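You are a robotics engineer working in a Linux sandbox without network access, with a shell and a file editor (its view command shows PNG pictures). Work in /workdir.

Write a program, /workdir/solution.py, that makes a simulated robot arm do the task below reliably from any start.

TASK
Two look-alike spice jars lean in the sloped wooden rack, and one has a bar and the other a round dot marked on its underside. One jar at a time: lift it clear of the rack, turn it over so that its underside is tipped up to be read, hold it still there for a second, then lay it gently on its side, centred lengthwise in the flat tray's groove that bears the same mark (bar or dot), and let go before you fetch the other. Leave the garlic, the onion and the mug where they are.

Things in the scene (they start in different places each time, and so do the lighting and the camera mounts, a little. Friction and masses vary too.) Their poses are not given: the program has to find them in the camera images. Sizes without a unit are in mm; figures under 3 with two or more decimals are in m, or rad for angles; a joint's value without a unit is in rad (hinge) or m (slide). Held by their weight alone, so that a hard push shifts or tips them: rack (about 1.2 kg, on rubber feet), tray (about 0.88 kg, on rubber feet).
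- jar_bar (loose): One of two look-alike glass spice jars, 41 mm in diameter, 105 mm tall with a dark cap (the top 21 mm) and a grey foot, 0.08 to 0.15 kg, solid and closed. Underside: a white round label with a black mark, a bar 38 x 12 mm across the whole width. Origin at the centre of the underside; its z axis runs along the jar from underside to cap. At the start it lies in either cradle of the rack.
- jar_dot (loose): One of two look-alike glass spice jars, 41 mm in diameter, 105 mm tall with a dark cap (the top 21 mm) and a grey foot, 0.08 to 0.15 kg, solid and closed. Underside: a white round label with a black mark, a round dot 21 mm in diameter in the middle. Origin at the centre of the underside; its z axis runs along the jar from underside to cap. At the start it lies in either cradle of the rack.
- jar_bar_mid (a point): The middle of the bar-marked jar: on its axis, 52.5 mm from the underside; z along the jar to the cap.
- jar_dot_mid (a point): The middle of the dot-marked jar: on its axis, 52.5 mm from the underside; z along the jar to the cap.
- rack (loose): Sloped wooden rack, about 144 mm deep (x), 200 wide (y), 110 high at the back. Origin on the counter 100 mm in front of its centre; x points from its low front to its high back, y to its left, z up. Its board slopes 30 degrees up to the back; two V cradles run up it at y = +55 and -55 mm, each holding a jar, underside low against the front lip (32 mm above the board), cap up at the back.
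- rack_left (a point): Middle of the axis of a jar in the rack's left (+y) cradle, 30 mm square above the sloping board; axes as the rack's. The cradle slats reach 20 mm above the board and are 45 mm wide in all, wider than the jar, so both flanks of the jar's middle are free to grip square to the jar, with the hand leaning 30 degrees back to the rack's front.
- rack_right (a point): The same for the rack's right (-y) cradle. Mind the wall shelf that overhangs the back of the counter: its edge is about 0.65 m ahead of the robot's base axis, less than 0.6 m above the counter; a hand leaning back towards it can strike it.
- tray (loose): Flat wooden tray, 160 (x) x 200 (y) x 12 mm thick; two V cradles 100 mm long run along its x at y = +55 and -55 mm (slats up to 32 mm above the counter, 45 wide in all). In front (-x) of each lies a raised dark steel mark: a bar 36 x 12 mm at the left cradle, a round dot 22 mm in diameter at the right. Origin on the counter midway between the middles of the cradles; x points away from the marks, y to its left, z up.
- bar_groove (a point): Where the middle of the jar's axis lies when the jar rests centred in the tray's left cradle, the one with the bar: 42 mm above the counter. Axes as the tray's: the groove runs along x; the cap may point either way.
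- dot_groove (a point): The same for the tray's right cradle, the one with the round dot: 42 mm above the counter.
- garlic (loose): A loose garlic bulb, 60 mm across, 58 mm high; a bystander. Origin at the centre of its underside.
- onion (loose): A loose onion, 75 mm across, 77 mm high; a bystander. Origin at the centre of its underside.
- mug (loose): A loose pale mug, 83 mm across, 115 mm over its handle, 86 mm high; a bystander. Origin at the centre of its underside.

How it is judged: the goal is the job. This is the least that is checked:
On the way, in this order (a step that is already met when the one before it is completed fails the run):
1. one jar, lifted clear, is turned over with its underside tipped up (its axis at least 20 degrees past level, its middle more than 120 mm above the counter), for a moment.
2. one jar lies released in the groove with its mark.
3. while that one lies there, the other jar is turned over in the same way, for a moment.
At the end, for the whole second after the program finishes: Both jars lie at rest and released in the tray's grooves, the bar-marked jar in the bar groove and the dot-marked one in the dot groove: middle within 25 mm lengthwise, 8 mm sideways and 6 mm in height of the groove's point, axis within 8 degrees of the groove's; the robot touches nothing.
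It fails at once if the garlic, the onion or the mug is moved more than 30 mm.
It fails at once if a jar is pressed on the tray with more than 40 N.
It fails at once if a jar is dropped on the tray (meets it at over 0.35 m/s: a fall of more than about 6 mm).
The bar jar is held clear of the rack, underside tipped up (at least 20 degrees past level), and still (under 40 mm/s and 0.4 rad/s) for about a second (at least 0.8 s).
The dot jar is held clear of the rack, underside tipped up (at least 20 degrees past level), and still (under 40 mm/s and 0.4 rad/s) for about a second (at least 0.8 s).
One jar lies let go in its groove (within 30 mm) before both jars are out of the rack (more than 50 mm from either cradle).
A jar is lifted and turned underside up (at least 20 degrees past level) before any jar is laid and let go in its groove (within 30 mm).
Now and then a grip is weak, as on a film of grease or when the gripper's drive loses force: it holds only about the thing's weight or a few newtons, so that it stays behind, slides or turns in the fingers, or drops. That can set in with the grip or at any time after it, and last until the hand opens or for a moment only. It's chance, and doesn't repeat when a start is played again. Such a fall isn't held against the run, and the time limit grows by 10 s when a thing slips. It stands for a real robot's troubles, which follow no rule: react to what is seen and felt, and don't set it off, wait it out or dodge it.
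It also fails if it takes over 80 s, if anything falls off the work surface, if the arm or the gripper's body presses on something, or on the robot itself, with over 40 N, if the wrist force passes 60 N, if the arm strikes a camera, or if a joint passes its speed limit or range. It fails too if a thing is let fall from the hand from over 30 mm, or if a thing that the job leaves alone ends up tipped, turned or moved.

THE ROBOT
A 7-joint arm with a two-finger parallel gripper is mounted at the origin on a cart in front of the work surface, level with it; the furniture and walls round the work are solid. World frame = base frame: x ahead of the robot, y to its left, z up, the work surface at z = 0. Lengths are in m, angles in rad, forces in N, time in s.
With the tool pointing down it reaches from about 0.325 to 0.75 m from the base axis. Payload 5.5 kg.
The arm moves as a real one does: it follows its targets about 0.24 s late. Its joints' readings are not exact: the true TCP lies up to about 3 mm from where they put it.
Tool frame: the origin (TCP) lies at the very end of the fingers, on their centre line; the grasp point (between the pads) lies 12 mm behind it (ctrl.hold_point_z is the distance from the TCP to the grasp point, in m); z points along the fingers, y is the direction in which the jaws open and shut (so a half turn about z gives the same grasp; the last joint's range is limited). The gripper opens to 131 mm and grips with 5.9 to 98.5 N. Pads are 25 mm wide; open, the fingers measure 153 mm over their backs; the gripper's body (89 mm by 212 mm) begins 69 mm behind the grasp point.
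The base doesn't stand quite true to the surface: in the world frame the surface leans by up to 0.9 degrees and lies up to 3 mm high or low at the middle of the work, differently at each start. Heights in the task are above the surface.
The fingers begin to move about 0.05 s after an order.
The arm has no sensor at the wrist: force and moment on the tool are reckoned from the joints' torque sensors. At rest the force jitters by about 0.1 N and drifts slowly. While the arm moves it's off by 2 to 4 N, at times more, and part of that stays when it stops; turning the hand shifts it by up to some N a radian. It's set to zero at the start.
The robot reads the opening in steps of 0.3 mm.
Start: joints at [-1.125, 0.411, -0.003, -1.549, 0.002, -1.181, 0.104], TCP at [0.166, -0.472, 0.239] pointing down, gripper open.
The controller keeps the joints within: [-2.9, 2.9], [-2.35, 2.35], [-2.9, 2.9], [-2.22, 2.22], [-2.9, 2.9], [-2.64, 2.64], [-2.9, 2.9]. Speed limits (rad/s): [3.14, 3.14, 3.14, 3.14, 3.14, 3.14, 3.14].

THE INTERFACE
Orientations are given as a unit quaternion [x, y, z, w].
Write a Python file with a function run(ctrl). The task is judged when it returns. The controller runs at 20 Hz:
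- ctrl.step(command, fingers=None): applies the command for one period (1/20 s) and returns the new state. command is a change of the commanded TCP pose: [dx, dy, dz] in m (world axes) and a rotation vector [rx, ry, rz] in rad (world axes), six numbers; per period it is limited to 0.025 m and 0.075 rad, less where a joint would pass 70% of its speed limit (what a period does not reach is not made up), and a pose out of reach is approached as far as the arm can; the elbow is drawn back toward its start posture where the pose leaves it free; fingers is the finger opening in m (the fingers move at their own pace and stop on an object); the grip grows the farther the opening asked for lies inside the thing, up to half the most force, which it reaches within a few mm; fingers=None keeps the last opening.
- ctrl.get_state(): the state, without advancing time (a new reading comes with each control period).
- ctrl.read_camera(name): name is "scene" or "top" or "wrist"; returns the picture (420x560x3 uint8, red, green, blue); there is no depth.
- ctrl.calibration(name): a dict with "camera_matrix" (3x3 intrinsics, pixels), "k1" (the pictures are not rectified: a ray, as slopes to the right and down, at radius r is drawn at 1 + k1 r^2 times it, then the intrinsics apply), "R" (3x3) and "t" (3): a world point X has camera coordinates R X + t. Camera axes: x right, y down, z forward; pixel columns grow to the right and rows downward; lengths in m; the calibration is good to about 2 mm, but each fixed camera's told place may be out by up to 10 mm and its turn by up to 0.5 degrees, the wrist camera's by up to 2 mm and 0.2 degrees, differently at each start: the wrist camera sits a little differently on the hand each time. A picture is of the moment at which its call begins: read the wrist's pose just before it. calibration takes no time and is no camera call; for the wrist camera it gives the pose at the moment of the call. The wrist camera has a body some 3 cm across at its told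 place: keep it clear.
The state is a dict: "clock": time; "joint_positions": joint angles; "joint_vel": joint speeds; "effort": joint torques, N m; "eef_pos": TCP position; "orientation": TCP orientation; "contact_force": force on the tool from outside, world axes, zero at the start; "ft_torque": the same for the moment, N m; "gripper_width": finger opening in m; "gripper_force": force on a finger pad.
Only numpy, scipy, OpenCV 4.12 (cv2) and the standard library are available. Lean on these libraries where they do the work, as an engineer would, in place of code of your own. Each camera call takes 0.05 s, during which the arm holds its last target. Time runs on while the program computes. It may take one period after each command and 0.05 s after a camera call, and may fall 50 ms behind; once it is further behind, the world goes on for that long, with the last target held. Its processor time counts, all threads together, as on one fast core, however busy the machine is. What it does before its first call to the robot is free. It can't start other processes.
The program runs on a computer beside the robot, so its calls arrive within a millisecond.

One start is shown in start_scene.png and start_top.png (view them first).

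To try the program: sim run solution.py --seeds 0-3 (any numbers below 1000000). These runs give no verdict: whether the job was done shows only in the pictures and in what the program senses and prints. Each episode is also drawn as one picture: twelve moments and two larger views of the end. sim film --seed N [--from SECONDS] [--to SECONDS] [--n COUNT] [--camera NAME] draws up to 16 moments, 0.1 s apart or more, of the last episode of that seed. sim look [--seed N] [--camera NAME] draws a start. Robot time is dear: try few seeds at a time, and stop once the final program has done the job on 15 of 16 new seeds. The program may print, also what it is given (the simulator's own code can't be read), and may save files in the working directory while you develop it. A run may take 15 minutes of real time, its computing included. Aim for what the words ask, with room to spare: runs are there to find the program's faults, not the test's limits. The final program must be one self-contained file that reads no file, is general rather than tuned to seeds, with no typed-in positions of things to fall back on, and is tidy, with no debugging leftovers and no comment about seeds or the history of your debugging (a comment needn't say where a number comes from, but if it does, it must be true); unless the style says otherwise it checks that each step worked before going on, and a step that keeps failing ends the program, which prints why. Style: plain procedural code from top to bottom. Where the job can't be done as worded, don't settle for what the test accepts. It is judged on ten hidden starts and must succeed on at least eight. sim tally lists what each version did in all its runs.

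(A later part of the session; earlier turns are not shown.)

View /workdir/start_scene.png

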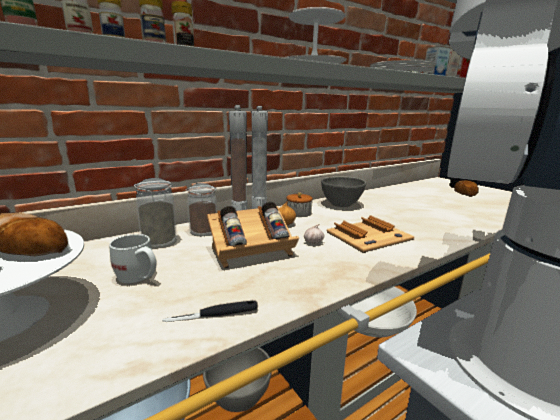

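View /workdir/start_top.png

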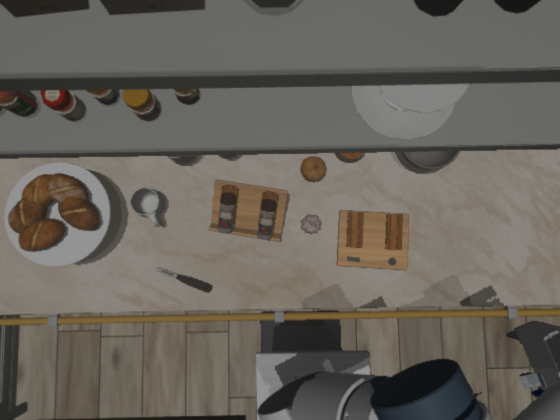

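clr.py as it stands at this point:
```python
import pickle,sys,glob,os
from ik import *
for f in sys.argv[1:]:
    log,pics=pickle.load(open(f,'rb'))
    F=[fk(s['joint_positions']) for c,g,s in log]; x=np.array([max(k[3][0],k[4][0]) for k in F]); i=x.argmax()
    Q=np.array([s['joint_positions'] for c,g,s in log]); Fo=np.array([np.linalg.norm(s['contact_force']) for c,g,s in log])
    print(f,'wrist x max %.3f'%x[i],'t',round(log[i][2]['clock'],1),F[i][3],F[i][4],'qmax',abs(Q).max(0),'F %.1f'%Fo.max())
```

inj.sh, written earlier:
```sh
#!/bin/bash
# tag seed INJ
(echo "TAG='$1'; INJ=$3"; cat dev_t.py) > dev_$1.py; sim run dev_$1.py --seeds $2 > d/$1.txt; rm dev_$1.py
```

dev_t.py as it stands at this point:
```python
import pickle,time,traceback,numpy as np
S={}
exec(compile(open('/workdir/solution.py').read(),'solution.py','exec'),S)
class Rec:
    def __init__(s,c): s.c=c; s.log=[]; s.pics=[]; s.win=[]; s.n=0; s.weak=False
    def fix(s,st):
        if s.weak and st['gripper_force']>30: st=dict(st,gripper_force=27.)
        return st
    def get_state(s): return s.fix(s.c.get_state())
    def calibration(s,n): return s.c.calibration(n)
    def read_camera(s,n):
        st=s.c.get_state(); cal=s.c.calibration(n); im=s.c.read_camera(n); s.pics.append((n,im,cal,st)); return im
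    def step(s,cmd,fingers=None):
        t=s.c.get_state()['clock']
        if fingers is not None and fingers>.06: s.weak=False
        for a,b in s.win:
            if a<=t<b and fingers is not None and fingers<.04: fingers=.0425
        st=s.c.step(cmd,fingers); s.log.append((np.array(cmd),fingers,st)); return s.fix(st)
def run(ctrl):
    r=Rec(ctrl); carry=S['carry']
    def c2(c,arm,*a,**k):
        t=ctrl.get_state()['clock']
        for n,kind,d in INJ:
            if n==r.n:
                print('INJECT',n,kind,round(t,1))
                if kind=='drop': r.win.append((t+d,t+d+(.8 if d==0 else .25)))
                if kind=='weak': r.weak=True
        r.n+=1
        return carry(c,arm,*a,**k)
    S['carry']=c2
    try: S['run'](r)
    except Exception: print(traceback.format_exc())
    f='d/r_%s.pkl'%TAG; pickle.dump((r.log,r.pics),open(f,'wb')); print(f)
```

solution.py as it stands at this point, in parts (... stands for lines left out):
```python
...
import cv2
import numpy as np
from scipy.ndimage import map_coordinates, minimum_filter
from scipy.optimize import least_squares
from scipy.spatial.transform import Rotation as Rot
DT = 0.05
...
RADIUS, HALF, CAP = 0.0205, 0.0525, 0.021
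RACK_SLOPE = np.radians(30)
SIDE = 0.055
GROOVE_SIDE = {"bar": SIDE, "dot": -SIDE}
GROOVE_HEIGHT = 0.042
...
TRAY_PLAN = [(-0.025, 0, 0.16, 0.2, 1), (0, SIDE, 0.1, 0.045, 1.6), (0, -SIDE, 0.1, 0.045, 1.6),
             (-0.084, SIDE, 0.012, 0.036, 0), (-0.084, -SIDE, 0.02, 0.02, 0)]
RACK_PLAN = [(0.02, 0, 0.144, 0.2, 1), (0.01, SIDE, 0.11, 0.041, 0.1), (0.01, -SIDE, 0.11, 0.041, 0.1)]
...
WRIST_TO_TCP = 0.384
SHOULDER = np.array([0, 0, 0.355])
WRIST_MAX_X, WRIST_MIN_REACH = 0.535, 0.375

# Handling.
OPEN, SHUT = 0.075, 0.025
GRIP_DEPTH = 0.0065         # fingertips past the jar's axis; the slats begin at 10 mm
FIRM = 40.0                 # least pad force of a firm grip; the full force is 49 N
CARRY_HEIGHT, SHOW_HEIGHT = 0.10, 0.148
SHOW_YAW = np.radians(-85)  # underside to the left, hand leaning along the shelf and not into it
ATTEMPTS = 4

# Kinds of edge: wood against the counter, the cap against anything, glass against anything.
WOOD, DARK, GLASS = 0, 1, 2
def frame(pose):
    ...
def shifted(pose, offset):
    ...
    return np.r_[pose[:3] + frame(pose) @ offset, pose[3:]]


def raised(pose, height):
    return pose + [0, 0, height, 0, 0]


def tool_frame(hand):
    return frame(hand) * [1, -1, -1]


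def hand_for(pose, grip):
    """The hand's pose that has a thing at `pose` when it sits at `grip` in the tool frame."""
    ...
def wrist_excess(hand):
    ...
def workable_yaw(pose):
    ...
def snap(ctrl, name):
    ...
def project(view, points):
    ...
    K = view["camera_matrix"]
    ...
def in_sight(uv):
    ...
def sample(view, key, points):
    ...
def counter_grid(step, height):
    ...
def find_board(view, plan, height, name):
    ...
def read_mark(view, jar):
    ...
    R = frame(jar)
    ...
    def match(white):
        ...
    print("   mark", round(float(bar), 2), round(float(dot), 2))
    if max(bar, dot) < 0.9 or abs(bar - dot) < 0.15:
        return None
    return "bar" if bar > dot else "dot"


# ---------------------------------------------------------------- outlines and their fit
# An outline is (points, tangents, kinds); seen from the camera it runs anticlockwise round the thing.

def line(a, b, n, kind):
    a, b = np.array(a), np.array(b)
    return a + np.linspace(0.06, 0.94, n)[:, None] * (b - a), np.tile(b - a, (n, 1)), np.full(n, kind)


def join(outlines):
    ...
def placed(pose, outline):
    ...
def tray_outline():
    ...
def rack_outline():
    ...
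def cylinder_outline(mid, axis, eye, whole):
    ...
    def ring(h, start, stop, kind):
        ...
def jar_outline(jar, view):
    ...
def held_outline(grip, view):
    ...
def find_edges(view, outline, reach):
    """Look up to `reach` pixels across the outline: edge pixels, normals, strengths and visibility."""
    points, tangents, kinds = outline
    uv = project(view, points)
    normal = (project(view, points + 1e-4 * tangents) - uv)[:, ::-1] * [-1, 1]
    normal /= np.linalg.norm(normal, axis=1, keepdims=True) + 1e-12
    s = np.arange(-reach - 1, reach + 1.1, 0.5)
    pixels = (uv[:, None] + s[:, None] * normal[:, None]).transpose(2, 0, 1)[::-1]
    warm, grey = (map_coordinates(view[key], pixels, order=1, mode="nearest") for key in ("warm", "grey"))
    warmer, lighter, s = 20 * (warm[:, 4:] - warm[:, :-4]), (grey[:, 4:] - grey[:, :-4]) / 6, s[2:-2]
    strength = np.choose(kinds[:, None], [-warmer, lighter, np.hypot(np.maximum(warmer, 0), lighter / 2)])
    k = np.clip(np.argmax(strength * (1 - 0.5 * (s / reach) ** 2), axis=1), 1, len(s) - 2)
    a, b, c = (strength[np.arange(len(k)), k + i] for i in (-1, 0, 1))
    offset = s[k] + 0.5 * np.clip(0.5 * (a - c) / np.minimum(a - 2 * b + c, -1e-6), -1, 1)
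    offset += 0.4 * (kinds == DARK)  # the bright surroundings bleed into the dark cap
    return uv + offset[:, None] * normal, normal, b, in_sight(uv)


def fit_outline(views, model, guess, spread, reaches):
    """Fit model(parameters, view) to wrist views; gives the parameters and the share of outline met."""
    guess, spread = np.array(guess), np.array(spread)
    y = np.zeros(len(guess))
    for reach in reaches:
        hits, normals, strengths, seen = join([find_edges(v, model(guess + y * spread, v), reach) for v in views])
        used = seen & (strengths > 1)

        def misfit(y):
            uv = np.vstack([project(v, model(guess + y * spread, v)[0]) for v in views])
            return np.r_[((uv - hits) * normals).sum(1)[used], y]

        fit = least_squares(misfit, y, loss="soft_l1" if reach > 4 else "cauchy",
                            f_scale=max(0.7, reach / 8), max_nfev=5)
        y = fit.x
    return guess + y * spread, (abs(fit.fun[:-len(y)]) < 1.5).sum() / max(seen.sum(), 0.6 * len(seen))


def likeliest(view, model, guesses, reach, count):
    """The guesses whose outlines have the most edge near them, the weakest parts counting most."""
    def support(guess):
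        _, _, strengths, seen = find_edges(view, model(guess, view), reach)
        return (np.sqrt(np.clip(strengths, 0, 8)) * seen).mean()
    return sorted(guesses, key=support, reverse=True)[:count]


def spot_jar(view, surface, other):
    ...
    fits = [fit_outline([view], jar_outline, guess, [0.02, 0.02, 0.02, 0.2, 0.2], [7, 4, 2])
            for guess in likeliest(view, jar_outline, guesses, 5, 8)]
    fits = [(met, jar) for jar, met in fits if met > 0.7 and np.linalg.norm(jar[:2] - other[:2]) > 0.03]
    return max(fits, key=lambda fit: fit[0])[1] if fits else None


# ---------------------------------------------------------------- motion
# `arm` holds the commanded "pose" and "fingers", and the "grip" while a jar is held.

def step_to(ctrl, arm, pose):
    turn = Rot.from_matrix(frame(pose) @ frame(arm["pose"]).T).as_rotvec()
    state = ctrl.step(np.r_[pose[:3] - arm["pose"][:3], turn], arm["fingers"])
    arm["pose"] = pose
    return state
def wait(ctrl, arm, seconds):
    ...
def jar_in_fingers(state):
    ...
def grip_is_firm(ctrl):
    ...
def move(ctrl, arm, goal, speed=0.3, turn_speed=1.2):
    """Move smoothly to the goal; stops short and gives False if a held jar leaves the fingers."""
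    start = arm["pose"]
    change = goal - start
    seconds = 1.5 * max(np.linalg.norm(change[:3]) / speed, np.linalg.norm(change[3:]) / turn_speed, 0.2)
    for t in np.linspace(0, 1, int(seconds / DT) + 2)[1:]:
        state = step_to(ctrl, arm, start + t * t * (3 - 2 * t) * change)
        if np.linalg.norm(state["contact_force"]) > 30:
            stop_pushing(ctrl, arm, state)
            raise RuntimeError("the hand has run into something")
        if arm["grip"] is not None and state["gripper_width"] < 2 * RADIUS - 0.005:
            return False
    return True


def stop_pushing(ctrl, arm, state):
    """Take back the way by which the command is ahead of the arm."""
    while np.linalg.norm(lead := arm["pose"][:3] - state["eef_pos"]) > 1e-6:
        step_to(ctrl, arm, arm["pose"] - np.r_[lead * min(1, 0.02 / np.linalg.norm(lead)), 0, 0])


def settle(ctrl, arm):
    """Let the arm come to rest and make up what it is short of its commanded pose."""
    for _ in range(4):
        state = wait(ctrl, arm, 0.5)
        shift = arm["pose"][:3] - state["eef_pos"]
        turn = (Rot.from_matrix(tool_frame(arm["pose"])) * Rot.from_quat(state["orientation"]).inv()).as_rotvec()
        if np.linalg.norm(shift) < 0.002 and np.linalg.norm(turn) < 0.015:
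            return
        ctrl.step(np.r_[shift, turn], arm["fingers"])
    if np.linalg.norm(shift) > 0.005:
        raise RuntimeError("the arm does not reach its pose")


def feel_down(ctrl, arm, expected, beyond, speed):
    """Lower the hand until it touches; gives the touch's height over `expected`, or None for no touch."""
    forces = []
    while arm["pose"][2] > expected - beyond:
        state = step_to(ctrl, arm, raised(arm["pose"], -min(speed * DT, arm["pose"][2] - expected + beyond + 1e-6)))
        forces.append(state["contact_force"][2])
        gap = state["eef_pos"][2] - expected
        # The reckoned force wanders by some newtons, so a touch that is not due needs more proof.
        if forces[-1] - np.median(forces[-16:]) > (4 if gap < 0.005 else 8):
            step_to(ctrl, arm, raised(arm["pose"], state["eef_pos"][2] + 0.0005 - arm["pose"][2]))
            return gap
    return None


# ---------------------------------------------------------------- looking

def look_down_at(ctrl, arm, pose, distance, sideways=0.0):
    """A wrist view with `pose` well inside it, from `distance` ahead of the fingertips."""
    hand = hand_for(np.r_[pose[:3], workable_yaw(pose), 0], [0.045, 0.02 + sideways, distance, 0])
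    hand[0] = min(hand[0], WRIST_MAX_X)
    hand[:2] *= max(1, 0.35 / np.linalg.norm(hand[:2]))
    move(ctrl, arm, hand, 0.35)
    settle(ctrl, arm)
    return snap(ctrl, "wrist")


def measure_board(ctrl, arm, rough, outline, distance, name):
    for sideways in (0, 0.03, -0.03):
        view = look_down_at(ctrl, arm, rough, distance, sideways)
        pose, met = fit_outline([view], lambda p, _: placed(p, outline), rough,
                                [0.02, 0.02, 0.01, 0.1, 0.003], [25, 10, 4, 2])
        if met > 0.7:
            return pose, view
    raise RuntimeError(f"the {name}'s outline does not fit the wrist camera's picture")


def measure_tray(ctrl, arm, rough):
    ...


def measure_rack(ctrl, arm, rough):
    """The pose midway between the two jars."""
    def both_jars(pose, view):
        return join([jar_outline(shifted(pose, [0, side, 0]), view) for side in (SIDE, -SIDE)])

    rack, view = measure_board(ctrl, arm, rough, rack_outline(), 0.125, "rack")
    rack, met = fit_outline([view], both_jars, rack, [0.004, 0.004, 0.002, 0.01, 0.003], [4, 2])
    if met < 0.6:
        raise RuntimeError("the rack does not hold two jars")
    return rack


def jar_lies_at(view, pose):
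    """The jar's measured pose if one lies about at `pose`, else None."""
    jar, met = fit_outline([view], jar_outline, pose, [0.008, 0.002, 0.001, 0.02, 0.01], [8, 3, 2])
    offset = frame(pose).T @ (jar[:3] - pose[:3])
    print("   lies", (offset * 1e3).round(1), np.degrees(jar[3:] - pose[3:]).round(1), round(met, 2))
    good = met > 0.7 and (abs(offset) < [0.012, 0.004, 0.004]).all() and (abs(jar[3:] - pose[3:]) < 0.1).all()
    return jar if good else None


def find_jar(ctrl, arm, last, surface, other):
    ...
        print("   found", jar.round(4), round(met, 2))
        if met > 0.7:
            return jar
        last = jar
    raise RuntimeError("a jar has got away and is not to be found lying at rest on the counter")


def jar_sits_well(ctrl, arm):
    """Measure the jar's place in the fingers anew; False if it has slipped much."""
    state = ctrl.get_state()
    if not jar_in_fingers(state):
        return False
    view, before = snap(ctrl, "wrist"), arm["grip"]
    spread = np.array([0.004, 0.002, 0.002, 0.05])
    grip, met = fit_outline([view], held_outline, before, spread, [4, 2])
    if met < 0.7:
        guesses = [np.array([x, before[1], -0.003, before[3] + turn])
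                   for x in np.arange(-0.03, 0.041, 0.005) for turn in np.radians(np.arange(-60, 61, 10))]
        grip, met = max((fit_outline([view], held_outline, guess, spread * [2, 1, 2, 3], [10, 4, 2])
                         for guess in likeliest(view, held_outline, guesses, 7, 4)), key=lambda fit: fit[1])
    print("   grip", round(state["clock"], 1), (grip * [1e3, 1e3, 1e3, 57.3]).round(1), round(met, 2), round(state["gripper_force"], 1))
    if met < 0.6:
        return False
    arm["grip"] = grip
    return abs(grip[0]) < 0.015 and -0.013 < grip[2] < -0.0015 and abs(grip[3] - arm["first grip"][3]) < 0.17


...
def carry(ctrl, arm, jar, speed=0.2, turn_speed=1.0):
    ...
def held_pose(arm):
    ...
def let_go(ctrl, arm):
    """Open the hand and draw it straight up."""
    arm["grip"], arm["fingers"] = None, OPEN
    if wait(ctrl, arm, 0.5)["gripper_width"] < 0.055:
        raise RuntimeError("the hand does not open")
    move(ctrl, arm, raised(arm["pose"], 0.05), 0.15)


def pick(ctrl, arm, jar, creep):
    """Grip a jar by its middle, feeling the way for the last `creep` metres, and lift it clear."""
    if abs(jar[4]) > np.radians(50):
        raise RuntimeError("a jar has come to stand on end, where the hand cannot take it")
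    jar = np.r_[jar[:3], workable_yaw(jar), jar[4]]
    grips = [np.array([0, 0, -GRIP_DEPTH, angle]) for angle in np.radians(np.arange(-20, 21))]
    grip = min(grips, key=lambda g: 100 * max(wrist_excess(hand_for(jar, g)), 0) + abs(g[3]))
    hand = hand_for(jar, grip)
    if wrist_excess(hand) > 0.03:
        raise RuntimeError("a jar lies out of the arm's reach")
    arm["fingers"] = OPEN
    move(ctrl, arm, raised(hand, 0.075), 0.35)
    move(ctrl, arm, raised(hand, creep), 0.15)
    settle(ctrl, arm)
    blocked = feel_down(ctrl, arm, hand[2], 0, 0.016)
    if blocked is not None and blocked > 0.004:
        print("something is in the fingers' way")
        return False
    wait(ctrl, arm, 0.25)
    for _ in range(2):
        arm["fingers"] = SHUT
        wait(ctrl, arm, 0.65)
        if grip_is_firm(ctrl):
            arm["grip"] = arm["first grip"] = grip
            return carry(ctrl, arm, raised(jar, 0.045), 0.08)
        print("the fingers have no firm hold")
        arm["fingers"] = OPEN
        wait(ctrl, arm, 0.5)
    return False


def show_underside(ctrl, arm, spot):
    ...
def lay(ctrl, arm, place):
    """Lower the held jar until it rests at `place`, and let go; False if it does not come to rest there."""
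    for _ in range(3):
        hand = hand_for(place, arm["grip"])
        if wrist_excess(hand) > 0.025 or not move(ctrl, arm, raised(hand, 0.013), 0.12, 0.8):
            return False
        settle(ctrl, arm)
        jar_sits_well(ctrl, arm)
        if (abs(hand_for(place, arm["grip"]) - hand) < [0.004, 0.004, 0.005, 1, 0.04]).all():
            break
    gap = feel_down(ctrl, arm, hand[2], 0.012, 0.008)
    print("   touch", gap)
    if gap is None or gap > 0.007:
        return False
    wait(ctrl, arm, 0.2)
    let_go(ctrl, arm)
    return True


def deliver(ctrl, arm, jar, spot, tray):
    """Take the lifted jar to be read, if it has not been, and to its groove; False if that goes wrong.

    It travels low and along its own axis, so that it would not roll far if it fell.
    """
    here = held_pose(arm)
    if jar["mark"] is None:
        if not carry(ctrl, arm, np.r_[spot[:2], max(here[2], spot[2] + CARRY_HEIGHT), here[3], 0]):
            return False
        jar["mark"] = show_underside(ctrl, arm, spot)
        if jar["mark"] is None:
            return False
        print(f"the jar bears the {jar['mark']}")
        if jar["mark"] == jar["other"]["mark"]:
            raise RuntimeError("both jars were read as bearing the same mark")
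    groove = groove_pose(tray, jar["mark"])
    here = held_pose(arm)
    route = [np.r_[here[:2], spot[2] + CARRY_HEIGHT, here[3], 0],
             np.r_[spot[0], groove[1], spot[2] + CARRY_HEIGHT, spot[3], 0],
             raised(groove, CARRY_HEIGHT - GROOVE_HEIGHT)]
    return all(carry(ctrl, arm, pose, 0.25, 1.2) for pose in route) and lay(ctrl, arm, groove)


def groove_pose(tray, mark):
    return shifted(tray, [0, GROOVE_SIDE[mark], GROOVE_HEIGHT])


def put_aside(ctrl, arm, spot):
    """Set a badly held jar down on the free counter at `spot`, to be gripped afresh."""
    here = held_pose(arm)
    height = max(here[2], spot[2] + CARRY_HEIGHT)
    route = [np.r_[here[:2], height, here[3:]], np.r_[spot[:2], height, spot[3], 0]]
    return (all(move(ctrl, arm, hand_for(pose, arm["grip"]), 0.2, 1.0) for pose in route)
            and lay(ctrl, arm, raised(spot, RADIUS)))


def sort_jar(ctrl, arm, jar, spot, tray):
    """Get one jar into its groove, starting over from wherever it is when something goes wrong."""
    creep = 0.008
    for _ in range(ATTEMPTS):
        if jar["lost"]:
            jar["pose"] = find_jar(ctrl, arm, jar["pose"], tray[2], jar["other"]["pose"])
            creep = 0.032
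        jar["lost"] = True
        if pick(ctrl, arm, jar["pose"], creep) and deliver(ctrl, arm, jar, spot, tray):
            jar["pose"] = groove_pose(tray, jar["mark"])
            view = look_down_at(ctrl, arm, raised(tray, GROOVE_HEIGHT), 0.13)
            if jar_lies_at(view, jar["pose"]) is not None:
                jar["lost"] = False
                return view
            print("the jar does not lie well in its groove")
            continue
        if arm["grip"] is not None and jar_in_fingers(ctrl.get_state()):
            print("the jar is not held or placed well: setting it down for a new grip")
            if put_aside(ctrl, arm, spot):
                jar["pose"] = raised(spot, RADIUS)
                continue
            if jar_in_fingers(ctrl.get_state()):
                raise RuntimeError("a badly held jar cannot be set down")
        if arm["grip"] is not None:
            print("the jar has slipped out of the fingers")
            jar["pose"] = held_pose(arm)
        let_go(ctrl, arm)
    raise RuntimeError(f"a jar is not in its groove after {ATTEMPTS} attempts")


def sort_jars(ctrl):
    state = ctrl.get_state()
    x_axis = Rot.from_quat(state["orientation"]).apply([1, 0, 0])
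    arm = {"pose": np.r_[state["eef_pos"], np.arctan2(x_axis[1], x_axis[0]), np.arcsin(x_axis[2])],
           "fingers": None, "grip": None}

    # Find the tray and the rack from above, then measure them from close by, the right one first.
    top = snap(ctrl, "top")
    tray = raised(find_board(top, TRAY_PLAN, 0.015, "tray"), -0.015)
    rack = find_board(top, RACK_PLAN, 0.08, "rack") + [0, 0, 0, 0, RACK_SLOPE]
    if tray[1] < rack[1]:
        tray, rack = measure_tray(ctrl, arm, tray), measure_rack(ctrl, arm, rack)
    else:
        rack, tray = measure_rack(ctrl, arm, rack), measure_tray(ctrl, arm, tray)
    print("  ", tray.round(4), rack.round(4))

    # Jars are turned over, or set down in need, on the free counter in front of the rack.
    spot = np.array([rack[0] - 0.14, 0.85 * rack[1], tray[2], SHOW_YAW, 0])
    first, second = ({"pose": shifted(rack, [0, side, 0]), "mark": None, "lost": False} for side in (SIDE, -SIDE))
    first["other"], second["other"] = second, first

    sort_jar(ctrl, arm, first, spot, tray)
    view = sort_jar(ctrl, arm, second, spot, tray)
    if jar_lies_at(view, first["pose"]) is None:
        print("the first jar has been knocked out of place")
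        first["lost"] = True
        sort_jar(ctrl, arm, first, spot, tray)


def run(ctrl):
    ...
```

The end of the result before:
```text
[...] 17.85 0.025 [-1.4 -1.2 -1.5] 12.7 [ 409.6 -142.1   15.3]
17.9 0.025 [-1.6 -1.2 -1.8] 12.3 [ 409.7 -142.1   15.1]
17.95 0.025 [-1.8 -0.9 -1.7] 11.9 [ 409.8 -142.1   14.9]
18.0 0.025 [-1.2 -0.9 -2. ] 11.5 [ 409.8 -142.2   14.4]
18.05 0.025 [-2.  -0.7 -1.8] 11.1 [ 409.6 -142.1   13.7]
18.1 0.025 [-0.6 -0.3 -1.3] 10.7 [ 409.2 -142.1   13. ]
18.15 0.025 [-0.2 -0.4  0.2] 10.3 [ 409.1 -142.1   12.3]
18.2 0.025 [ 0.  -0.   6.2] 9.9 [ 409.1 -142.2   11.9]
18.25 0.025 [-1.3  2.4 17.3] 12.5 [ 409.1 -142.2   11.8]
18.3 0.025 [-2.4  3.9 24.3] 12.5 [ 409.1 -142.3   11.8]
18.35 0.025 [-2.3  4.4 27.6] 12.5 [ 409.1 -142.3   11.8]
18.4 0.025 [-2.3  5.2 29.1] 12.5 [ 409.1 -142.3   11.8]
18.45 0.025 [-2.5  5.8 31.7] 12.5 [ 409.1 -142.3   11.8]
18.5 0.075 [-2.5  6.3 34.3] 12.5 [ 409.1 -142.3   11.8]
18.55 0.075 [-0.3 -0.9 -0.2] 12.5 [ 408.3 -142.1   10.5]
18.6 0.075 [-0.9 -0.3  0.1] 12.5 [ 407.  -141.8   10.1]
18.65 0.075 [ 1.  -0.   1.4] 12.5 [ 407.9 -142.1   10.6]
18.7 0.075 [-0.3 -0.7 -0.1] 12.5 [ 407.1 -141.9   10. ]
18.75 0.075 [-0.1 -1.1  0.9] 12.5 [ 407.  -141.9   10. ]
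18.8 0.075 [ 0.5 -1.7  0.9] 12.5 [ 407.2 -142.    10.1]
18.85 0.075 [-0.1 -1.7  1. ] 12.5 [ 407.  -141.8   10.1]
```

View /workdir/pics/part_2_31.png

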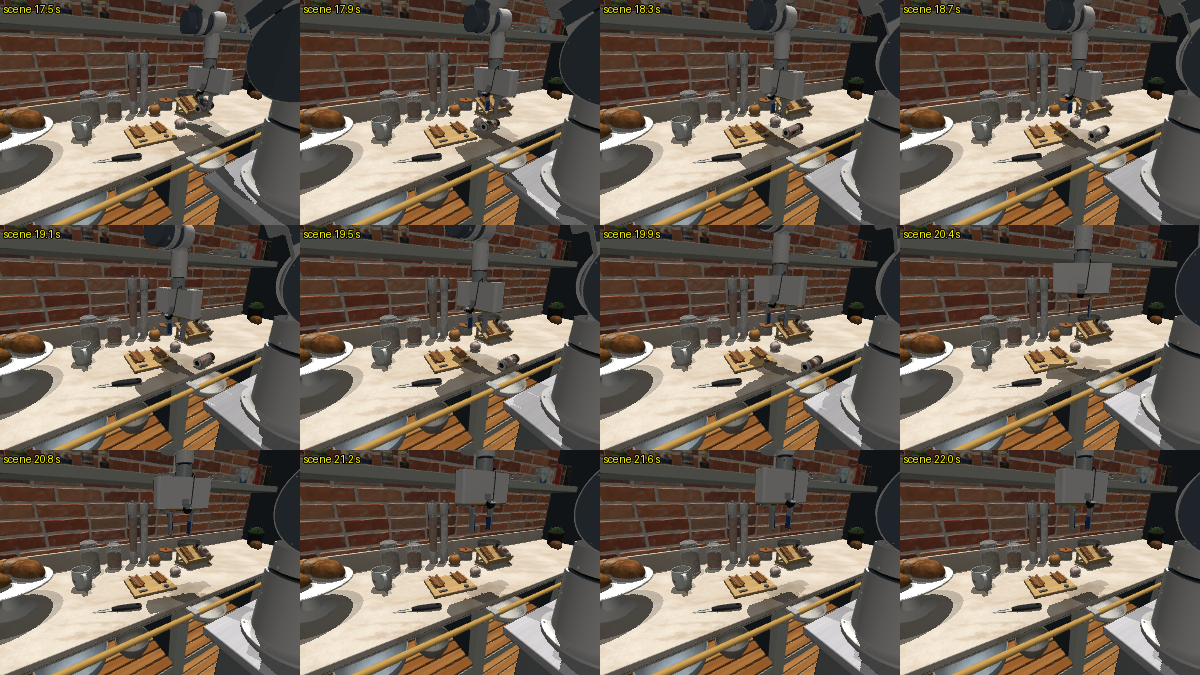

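```bash
cd /workdir; python3 - <<'E'
s=open('solution.py').read()
def rep(a,b):
    global s
    assert s.count(a)==1,a
    s=s.replace(a,b)
rep('''        def misfit(y):
            uv = np.vstack([project(v, model(guess + y * spread, v)[0]) for v in views])
            return np.r_[((uv - hits) * normals).sum(1)[used], y]

        fit = least_squares(misfit, y, loss="soft_l1" if reach > 4 else "cauchy",
                            f_scale=max(0.7, reach / 8), max_nfev=5)
        y = fit.x
    return guess + y * spread, (abs(fit.fun[:-len(y)]) < 1.5).sum() / max(seen.sum(), 0.6 * len(seen))
''','''        scale = max(0.5, reach / 8)

        def errors(y):
            uv = np.vstack([project(v, model(guess + y * spread, v)[0]) for v in views])
            return ((uv - hits) * normals).sum(1)[used]

        # Stray edges count for little; the pull towards the guess counts in full.
        y = least_squares(lambda y: np.r_[scale * np.arcsinh(errors(y) / scale), y], y, max_nfev=5).x
    return guess + y * spread, (abs(errors(y)) < 1.5).sum() / max(seen.sum(), 0.6 * len(seen))
''')
rep("used = seen & (strengths > 1)\n\n","used = seen & (strengths > 1)\n")
rep("[0.02, 0.02, 0.01, 0.1, 0.003], [25","[0.02, 0.02, 0.01, 0.1, 0.002], [25")
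rep('''def feel_down(ctrl, arm, expected, beyond, speed):
    """Lower the hand until it touches; gives the touch's height over `expected`, or None for no touch."""
    forces = []
    while arm["pose"][2] > expected - beyond:
        state = step_to(ctrl, arm, raised(arm["pose"], -min(speed * DT, arm["pose"][2] - expected + beyond + 1e-6)))
        forces.append(state["contact_force"][2])
        gap = state["eef_pos"][2] - expected
        # The reckoned force wanders by some newtons, so a touch that is not due needs more proof.
        if forces[-1] - np.median(forces[-16:]) > (4 if gap < 0.005 else 8):
            step_to(ctrl, arm, raised(arm["pose"], state["eef_pos"][2] + 0.0005 - arm["pose"][2]))
            return gap
    return None
''','''def feel_down(ctrl, arm, lowest, speed, due=-np.inf):
    """Lower the hand to `lowest` or until it touches; gives the height of the touch, or None.

    The reckoned force wanders by some newtons, so a touch above the height `due` needs more proof.
    """
    forces = []
    steps = int((arm["pose"][2] - lowest) / (speed * DT)) + 1
    for pose in np.linspace(arm["pose"], raised(arm["pose"], lowest - arm["pose"][2]), steps + 1)[1:]:
        state = step_to(ctrl, arm, pose)
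        forces.append(state["contact_force"][2])
        height = state["eef_pos"][2]
        if forces[-1] - np.median(forces[-16:]) > (4 if height < due else 8):
            return height
    return None


def ease_off(ctrl, arm, height):
    """Command the hand to `height` above where it now is, to end a push."""
    step_to(ctrl, arm, raised(arm["pose"], ctrl.get_state()["eef_pos"][2] + height - arm["pose"][2]))
''')
rep('''    arm["grip"], arm["fingers"] = None, OPEN
    if wait(ctrl, arm, 0.5)''','''    arm["grip"], arm["fingers"] = None, OPEN
    ease_off(ctrl, arm, 0.002)
    if wait(ctrl, arm, 0.4)''')
rep('''    move(ctrl, arm, raised(hand, 0.075), 0.35)''','''    move(ctrl, arm, raised(hand, max(0.075, creep + 0.06)), 0.35)''')
rep('''    blocked = feel_down(ctrl, arm, hand[2], 0, 0.016)
    if blocked is not None and blocked > 0.004:
        print("something is in the fingers' way")
        return False
    wait(ctrl, arm, 0.25)
''','''    touch = feel_down(ctrl, arm, hand[2], 0.018)
    if touch is not None:
        if touch > hand[2] + 0.003:
            print("something is in the fingers' way")
            return False
        ease_off(ctrl, arm, 0.002)
    wait(ctrl, arm, 0.25)
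''')
rep('''        if grip_is_firm(ctrl):
''','''        print("   closed", ((ctrl.get_state()["eef_pos"] - hand[:3]) * 1e3).round(1), round(np.degrees(grip[3])), touch)
        if grip_is_firm(ctrl):
''')
rep('''    gap = feel_down(ctrl, arm, hand[2], 0.012, 0.008)
    print("   touch", gap)
    if gap is None or gap > 0.007:
        return False
    wait(ctrl, arm, 0.2)
''','''    # A slack grip lets the jar slide up the pads unfelt, until the fingertips themselves touch.
    touch = feel_down(ctrl, arm, hand[2] - 0.02, 0.008, due=hand[2] + 0.005)
    print("   touch", touch and round((touch - hand[2]) * 1e3, 1))
    if touch is None or touch > hand[2] + 0.007:
        ease_off(ctrl, arm, 0.01)
        return False
''')
rep('''        settle(ctrl, arm)
        jar_sits_well(ctrl, arm)
''','''        settle(ctrl, arm)
        if not measure_grip(ctrl, arm):
            return False
''')
rep('''def jar_sits_well(ctrl, arm):
    """Measure the jar's place in the fingers anew; False if it has slipped much."""''','''def measure_grip(ctrl, arm):
    """Measure the jar's place in the fingers anew; False if it is not seen there."""''')
rep('''    return abs(grip[0]) < 0.015 and -0.013 < grip[2] < -0.0015 and abs(grip[3] - arm["first grip"][3]) < 0.17''','''    return True


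def jar_sits_well(ctrl, arm):
    """Whether the jar is in the fingers, without having slid or turned much."""
    if not measure_grip(ctrl, arm):
        return False
    along, _, deep, angle = arm["grip"]
    return abs(along) < 0.015 and deep < -0.0015 and abs(angle - arm["first grip"][3]) < np.radians(10)''')
rep("creep = 0.032","creep = 0.06")
rep("[0.045, 0.02 + sideways","[0.055, 0.02 + sideways")
rep('rack_outline(), 0.125,','rack_outline(), 0.125,')
open('solution.py','w').write(s)
E
grep -n "def measure_grip" -A22 solution.py | head -30
(./inj.sh D 33 "[(1,'drop',0.1)]" & ./inj.sh E 34 "[(11,'drop',1.2)]" & ./inj.sh F 35 "[(8,'drop',0.9)]" & ./inj.sh G 36 "[(0,'drop',0.55)]" & wait); cat d/[DEFG].txt | grep -v "grip .* 1.0 49"
```

```text
437:def measure_grip(ctrl, arm):
438-    """Measure the jar's place in the fingers anew; False if it is not seen there."""
439-    state = ctrl.get_state()
440-    if not jar_in_fingers(state):
441-        return False
442-    view, before = snap(ctrl, "wrist"), arm["grip"]
443-    spread = np.array([0.004, 0.002, 0.002, 0.05])
444-    grip, met = fit_outline([view], held_outline, before, spread, [4, 2])
445-    if met < 0.7:
446-        guesses = [np.array([x, before[1], -0.003, before[3] + turn])
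447-                   for x in np.arange(-0.03, 0.041, 0.005) for turn in np.radians(np.arange(-60, 61, 10))]
448-        grip, met = max((fit_outline([view], held_outline, guess, spread * [2, 1, 2, 3], [10, 4, 2])
449-                         for guess in likeliest(view, held_outline, guesses, 7, 4)), key=lambda fit: fit[1])
450-    print("   grip", round(state["clock"], 1), (grip * [1e3, 1e3, 1e3, 57.3]).round(1), round(met, 2), round(state["gripper_force"], 1))
451-    if met < 0.6:
452-        return False
453-    arm["grip"] = grip
454-    return True
455-
456-
457-def jar_sits_well(ctrl, arm):
458-    """Whether the jar is in the fingers, without having slid or turned much."""
459-    if not measure_grip(ctrl, arm):
seed 33: ran (64.86 s, 0.26 s of it while the program computed)
  peaks (forces smoothed over 0.04 s; joint_speed as a share of its limit): {'wrist_N': 12.56, 'joint_speed': 0.51}
  printed:
       [ 0.4622  0.1895 -0.0039  0.0111 -0.    ] [ 0.5466 -0.2034  0.0807 -0.104   0.5218]
       closed [ 0.4  0.9 -0.1] 0 None
    INJECT 1 drop 10.4
    the jar has slipped out of the fingers
       found [ 0.5518 -0.1487  0.0808 -0.1018  0.5156] 0.95
       closed [ 0.   0.7 -0.6] 0 None
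       mark 0.96 0.52
       mark 0.94 0.59
    the jar bears the bar
       touch 0.4
       lies [ 0.8  0.4 -0.1] [-0.  -0.2] 0.93
       closed [-0.   0.8 -0.2] 0 None
       mark 0.55 0.99
       mark 0.6 0.98
    the jar bears the dot
       touch 1.5
       lies [ 0.3 -0.5 -0.1] [-0.1 -0.3] 1.0
       lies [ 0.8  0.5 -0.1] [-0.1 -0.2] 0.94
    both jars lie in their grooves
    d/r_D.pkl
seed 33 drawn, picture: /workdir/pics/film_16_33.png
1 run
seed 34: ran (66.38 s, 0.28 s of it while the program computed)
  peaks (forces smoothed over 0.04 s; joint_speed as a share of its limit): {'wrist_N': 11.13, 'joint_speed': 0.55}
  printed:
       [ 4.607e-01 -1.719e-01 -7.000e-03  1.568e-01  2.000e-04] [0.5143 0.2109 0.0783 0.0565 0.5228]
       closed [0.7 0.3 0.1] 0 None
       mark 0.98 0.49
       mark 0.96 0.56
    the jar bears the bar
       grip 22.1 [-0.4 -0.2 -7.4 -0.7] 0.98 49.2
       touch 2.3
       lies [-0.2  0.3  0.7] [ 0.1 -0.3] 0.98
       closed [0.1 0.5 0.2] 2 None
       grip 30.6 [-0.5  0.  -8.1  1. ] 0.96 49.2
       mark 0.57 0.99
       mark 0.69 0.96
    the jar bears the dot
       grip 37.0 [-0.8 -0.5 -5.6  1.4] 0.98 49.2
    INJECT 11 drop 39.6
    the jar has slipped out of the fingers
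       found [ 0.401  -0.2337  0.0356  0.0027  0.1379] 0.98
       closed [ 1.1 -0.1  0.5] 0 None
       touch 1.7
       lies [ 0.6 -0.2  0.4] [-0.1 -0.2] 1.0
       lies [-0.2  0.3  0.6] [ 0.  -0.2] 0.98
    both jars lie in their grooves
    d/r_E.pkl
seed 34 drawn, picture: /workdir/pics/film_17_34.png
1 run
seed 35: ran (65.14 s, 0.44 s of it while the program computed)
  peaks (forces smoothed over 0.04 s; joint_speed as a share of its limit): {'wrist_N': 13.02, 'joint_speed': 0.52}
  printed:
       [ 4.537e-01  1.833e-01 -4.300e-03  1.617e-01  2.000e-04] [ 0.5173 -0.2026  0.0776  0.1754  0.5232]
       closed [0.8 0.4 0. ] 1 None
       mark 0.98 0.52
       mark 0.97 0.56
    the jar bears the bar
       grip 22.5 [ 0.6  0.7 -7.6  1.3] 0.92 49.2
       touch 3.9
       lies [ 0.7 -0.1  0.3] [ 0.  -0.1] 1.0
       closed [-0.9  0.5  0.8] 0 None
       grip 31.9 [ 1.7  0.7 -5.4 -0.5] 0.98 49.2
    INJECT 8 drop 33.4
    the jar has slipped out of the fingers
       found [ 0.3465 -0.1643  0.0157  6.0747  0.0108] 0.79
       closed [-0.4  1.4 -0.8] 0 None
       grip 50.8 [ 0.3  0.6 -6.6 -1. ] 0.98 49.2
       mark 0.57 0.99
       mark 0.59 0.98
    the jar bears the dot
       touch 1.2
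       lies [-0.9 -0.9  0.4] [-0.2 -0.2] 1.0
       lies [ 0.7 -0.1  0.3] [ 0.  -0.1] 0.99
    both jars lie in their grooves
    d/r_F.pkl
seed 35 drawn, picture: /workdir/pics/film_15_35.png
1 run
seed 36: ran (60.85 s, 0.4 s of it while the program computed)
  peaks (forces smoothed over 0.04 s; joint_speed as a share of its limit): {'wrist_N': 14.29, 'joint_speed': 0.57}
  printed:
       [ 0.4728 -0.1877 -0.0018  0.1461 -0.    ] [ 0.5256  0.1767  0.0812 -0.0413  0.5219]
       closed [0.7 0.8 0.2] 0 None
    INJECT 0 drop 8.3
       grip 9.2 [-15.1   3.3  -1.1 -21.6] 0.71 0.0
    the jar has slipped out of the fingers
       found [0.5275 0.2316 0.0808 6.2435 0.5137] 0.98
       closed [0.8 0.6 0.8] 0 None
       mark 0.95 0.49
       mark 0.94 0.55
    the jar bears the bar
       grip 34.9 [ 0.3  1.  -5.7  0.6] 0.98 49.2
       touch 1.2
       lies [1.3 0.6 0.1] [ 0.  -0.2] 0.94
       closed [0.9 1.1 0.8] 3 None
       mark 0.59 0.99
       mark 0.63 0.97
    the jar bears the dot
       grip 55.6 [-0.9  0.9 -6.3  1.9] 0.92 49.2
       touch 1.8
       lies [ 0.8 -0.2 -0.1] [-0.1 -0.2] 0.97
       lies [1.3 0.5 0.2] [-0.1 -0.2] 0.93
    both jars lie in their grooves
    d/r_G.pkl
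seed 36 drawn, picture: /workdir/pics/film_14_36.png
1 run
```

```bash
cd /workdir; python3 - <<'E'
import re
s=open('solution.py').read()
def rep(a,b):
    global s
    assert s.count(a)==1,a
    s=s.replace(a,b)
s=re.sub(r'\n *print\("  .*','',s)
rep("least pad force of a firm grip; the full force is 49 N","least pad force of a firm grip; SHUT on a jar gives 49 N")
rep("# the bright surroundings bleed into the dark cap","# the dark cap looks a little smaller than it is")
rep("touch > hand[2] + 0.007","touch > hand[2] + 0.009")
rep('''    """The jar's measured pose if one lies about at `pose`, else None."""''','''    """Whether a wrist view shows a jar lying at `pose`, give or take a little."""''')
rep('''    good = met > 0.7 and (abs(offset) < [0.012, 0.004, 0.004]).all() and (abs(jar[3:] - pose[3:]) < 0.1).all()
    return jar if good else None''','''    return met > 0.7 and (abs(offset) < [0.012, 0.004, 0.004]).all() and (abs(jar[3:] - pose[3:]) < 0.1).all()''')
rep('''if jar_lies_at(view, jar["pose"]) is not None:
                jar["lost"] = False
                return view''','''if jar_lies_at(view, jar["pose"]):
                return view''')
rep('''def sort_jar(ctrl, arm, jar, spot, tray):
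    """Get one jar into its groove, starting over from wherever it is when something goes wrong."""
    creep = 0.008
    for _ in range(ATTEMPTS):
        if jar["lost"]:
            jar["pose"] = find_jar(ctrl, arm, jar["pose"], tray[2], jar["other"]["pose"])
            creep = 0.06
        jar["lost"] = True
        if pick(ctrl, arm, jar["pose"], creep) and deliver(ctrl, arm, jar, spot, tray):''','''def sort_jar(ctrl, arm, jar, other, spot, tray, in_place):
    """Get one jar into its groove, starting over from wherever it is when something goes wrong.

    `in_place` says that it is known to lie at jar["pose"]. Gives the view of the tray that confirms the result.
    """
    for attempt in range(ATTEMPTS):
        creep = 0.008
        if attempt > 0 or not in_place:
            jar["pose"], creep = find_jar(ctrl, arm, jar["pose"], tray[2], other["pose"]), 0.06
        if pick(ctrl, arm, jar["pose"], creep) and deliver(ctrl, arm, jar, other, spot, tray):''')
rep("def deliver(ctrl, arm, jar, spot, tray)","def deliver(ctrl, arm, jar, other, spot, tray)")
rep('jar["other"]["mark"]','other["mark"]')
a=s.index('    first, second = (');b=s.index('def run(')
s=s[:a]+'''    first, second = ({"pose": shifted(rack, [0, side, 0]), "mark": None} for side in (SIDE, -SIDE))

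    sort_jar(ctrl, arm, first, second, spot, tray, in_place=True)

    view = look_down_at(ctrl, arm, second["pose"], 0.125)
    view = sort_jar(ctrl, arm, second, first, spot, tray, in_place=jar_lies_at(view, second["pose"]))

    if not jar_lies_at(view, first["pose"]):
        print("the first jar has been knocked out of place")
        view = sort_jar(ctrl, arm, first, second, spot, tray, in_place=False)
        if not jar_lies_at(view, second["pose"]):
            raise RuntimeError("putting one jar back has moved the other")


'''+s[b:]
rep('arm["grip"] = arm["first grip"] = grip','arm["grip"], arm["angle"] = grip, grip[3]')
rep('arm["first grip"][3]','arm["angle"]')
rep('''and the "grip" while a jar is held.''','''and while a jar is held its "grip"
# and the "angle" at which it was taken.''')
rep('"fingers": None, "grip": None}','"fingers": None, "grip": None, "angle": None}')
g='''def groove_pose(tray, mark):
    return shifted(tray, [0, GROOVE_SIDE[mark], GROOVE_HEIGHT])


'''
rep(g,''); rep("def tool_frame(",g+"def tool_frame(")
rep("The guesses whose outlines have the most edge near them, the weakest parts counting most.","The `count` guesses whose outlines have the most edge near them.")
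rep("; seen from the camera it runs anticlockwise round the thing.",", the tangents all running the same way round the thing.")
rep('''    state = ctrl.get_state()
    if not jar_in_fingers(state):
        return False
    view, before''','''    if not jar_in_fingers(ctrl.get_state()):
        return False
    view, before''')
rep("    caps = []\n","    # Each dark spot may be a cap, of a jar lying low or of one leaning in the rack.\n    caps = []\n")
rep("    grips = [np.array([0, 0, -GRIP","    # Square to the jar, or as nearly so as the wrist's room allows.\n    grips = [np.array([0, 0, -GRIP")
open('solution.py','w').write(s)

d=open('dev_t.py').read()
d=d.replace("    S['carry']=c2","""    S['carry']=c2
    pick,mg,fo,fd=S['pick'],S['measure_grip'],S['fit_outline'],S['feel_down']; cnt=[0]
    def p2(c,arm,jar,creep):
        for n,kind,d in INJ:
            if kind=='skew' and n==cnt[0]: jar=S['shifted'](jar,[d[0],0,.001])+[0,0,0,0,np.radians(d[1])]; print('INJECT skew',d)
        cnt[0]+=1; print('  pick',jar.round(4)); return pick(c,arm,jar,creep)
    def m2(c,arm):
        ok=mg(c,arm); print('  grip',round(ctrl.get_state()['clock'],1),ok,(arm['grip']*[1e3,1e3,1e3,57.3]).round(1)); return ok
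    def f2(c,arm,lowest,speed,due=-np.inf):
        h=fd(c,arm,lowest,speed,due); print('  touch',h and round((h-due+.005)*1e3,1)); return h
    S['pick'],S['measure_grip'],S['feel_down']=p2,m2,f2""")
open('dev_t.py','w').write(d)
E
(./inj.sh H 37 "[(0,'skew',(.018,-20)),(2,'skew',(-.008,-7))]" & ./inj.sh I 38 "[(1,'skew',(-.012,14))]" & wait); cat d/[HI].txt; python3 clr.py d/r_[D-I].pkl
```

```text
seed 37: stopped at 90.00 s: out of time (90.0 s, 0.84 s of it while the program computed)
  peaks (forces smoothed over 0.04 s; joint_speed as a share of its limit): {'wrist_N': 22.97, 'joint_speed': 0.43}
  printed:
    INJECT skew (0.018, -20)
      pick [ 0.5412 -0.1273  0.0916  0.0779  0.1748]
      touch None
    INJECT 0 skew 9.5
      grip 10.5 True [-16.6  -0.4   0.3  18.7]
    the jar is not held or placed well: setting it down for a new grip
      grip 15.7 True [-16.7  -0.4   1.1  18.8]
      touch 7.6
      pick [ 0.3905 -0.1595  0.0178  4.8046  0.0128]
      touch None
      grip 31.2 True [-0.9 -0.4 -8.1  0.4]
    INJECT 2 skew 31.2
      grip 31.6 True [-0.8 -0.4 -8.6  0.2]
      grip 32.6 True [-0.8 -0.4 -8.6  0.1]
      grip 34.4 True [-0.8 -0.4 -8.6  0.1]
    the jar bears the bar
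      grip 35.3 True [-0.8 -0.4 -8.9  0.1]
      grip 37.8 True [-0.7 -0.3 -9.1  0. ]
      grip 39.5 True [-0.7 -0.3 -9.4  0. ]
      grip 41.7 True [ -0.6  -0.1 -10.1  -0.2]
      touch 1.1
    INJECT skew (-0.008, -7)
      pick [ 0.5273 -0.2387  0.0786  0.0779  0.4017]
      touch None
    the fingers have no firm hold
    the fingers have no firm hold
      pick [ 0.5349 -0.2377  0.0823  0.0847  0.5223]
      touch None
      grip 65.8 True [ 0.7 -0.2 -5.7 -0.6]
      grip 67.2 True [ 0.7 -0.2 -5.2 -0.5]
    the jar is not held or placed well: setting it down for a new grip
      grip 71.8 True [ 0.6 -0.2 -5.  -0.5]
      touch 4.5
      pick [ 0.3908 -0.1567  0.0178  4.7964  0.017 ]
      touch None
      grip 88.2 True [-0.5 -0.4 -6.8 -0.1]
      grip 88.6 True [-0.5 -0.3 -7.  -0.2]
      grip 89.6 True [-0.5 -0.3 -6.8 -0.3]
seed 37 drawn, picture: /workdir/pics/film_19_37.png
1 run
seed 38: ran (71.62 s, 0.47 s of it while the program computed)
  peaks (forces smoothed over 0.04 s; joint_speed as a share of its limit): {'wrist_N': 10.01, 'joint_speed': 0.62}
  printed:
      pick [0.5346 0.2313 0.08   0.0491 0.5261]
      touch None
      grip 9.3 True [-0.4  0.6 -6.2 -0.1]
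    INJECT 1 skew 9.3
      grip 10.6 True [-0.5  0.5 -6.1 -0.3]
      grip 13.2 True [-0.5  0.5 -5.6 -0.2]
      grip 15.0 True [-0.5  0.5 -5.4 -0.1]
    the jar bears the bar
      grip 15.8 True [-0.5  0.5 -5.4 -0.1]
      grip 17.8 True [-0.4  0.5 -5.8 -0.1]
      grip 19.7 True [-0.4  0.5 -6.  -0.2]
      grip 21.9 True [-0.3  0.7 -7.1 -0.5]
      touch 2.0
    INJECT skew (-0.012, 14)
      pick [0.5291 0.1209 0.0749 0.0491 0.7705]
      touch None
      grip 32.4 True [11.5  0.6 -6.3  3.1]
    the jar is not held or placed well: setting it down for a new grip
      grip 38.1 True [11.7  0.8 -6.9  2.9]
      touch -3.9
      pick [0.3979 0.15   0.0154 4.7975 0.0236]
      touch None
      grip 55.9 True [-0.1  0.4 -7.9 -0.6]
      grip 56.2 True [-0.1  0.5 -8.4 -0.8]
      grip 57.2 True [-0.1  0.5 -8.4 -0.9]
      grip 59.1 True [-0.1  0.5 -8.3 -0.9]
    the jar bears the dot
      grip 60.0 True [-0.1  0.5 -8.3 -0.8]
      grip 62.5 True [-0.1  0.5 -8.8 -1. ]
      grip 64.5 True [-0.   0.5 -8.8 -0.9]
      grip 66.7 True [ 0.1  0.7 -9.9 -1.1]
      touch 3.6
    both jars lie in their grooves
    d/r_I.pkl
seed 38 drawn, picture: /workdir/pics/film_18_38.png
1 run
d/r_D.pkl wrist x max 0.526 t 27.5 [ 0.53 -0.23  0.5 ] [ 0.48 -0.29  0.49] qmax [1.13 0.77 0.26 2.11 0.51 1.44 2.06] F 14.4
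d/r_E.pkl wrist x max 0.493 t 63.4 [ 0.49 -0.16  0.45] [ 0.47 -0.23  0.45] qmax [1.16 0.85 0.53 2.06 0.83 1.18 1.87] F 12.3
d/r_F.pkl wrist x max 0.513 t 13.1 [ 0.51 -0.22  0.49] [ 0.47 -0.28  0.48] qmax [1.13 0.76 0.28 2.1  0.8  1.44 2.05] F 14.1
d/r_G.pkl wrist x max 0.516 t 58.5 [ 0.52 -0.17  0.46] [ 0.49 -0.24  0.46] qmax [1.14 0.86 0.58 2.05 0.79 1.25 1.8 ] F 16.2
d/r_I.pkl wrist x max 0.505 t 69.2 [ 0.5  -0.2   0.45] [ 0.48 -0.27  0.45] qmax [1.13 0.83 0.59 2.09 0.75 1.18 2.03] F 15.3
```

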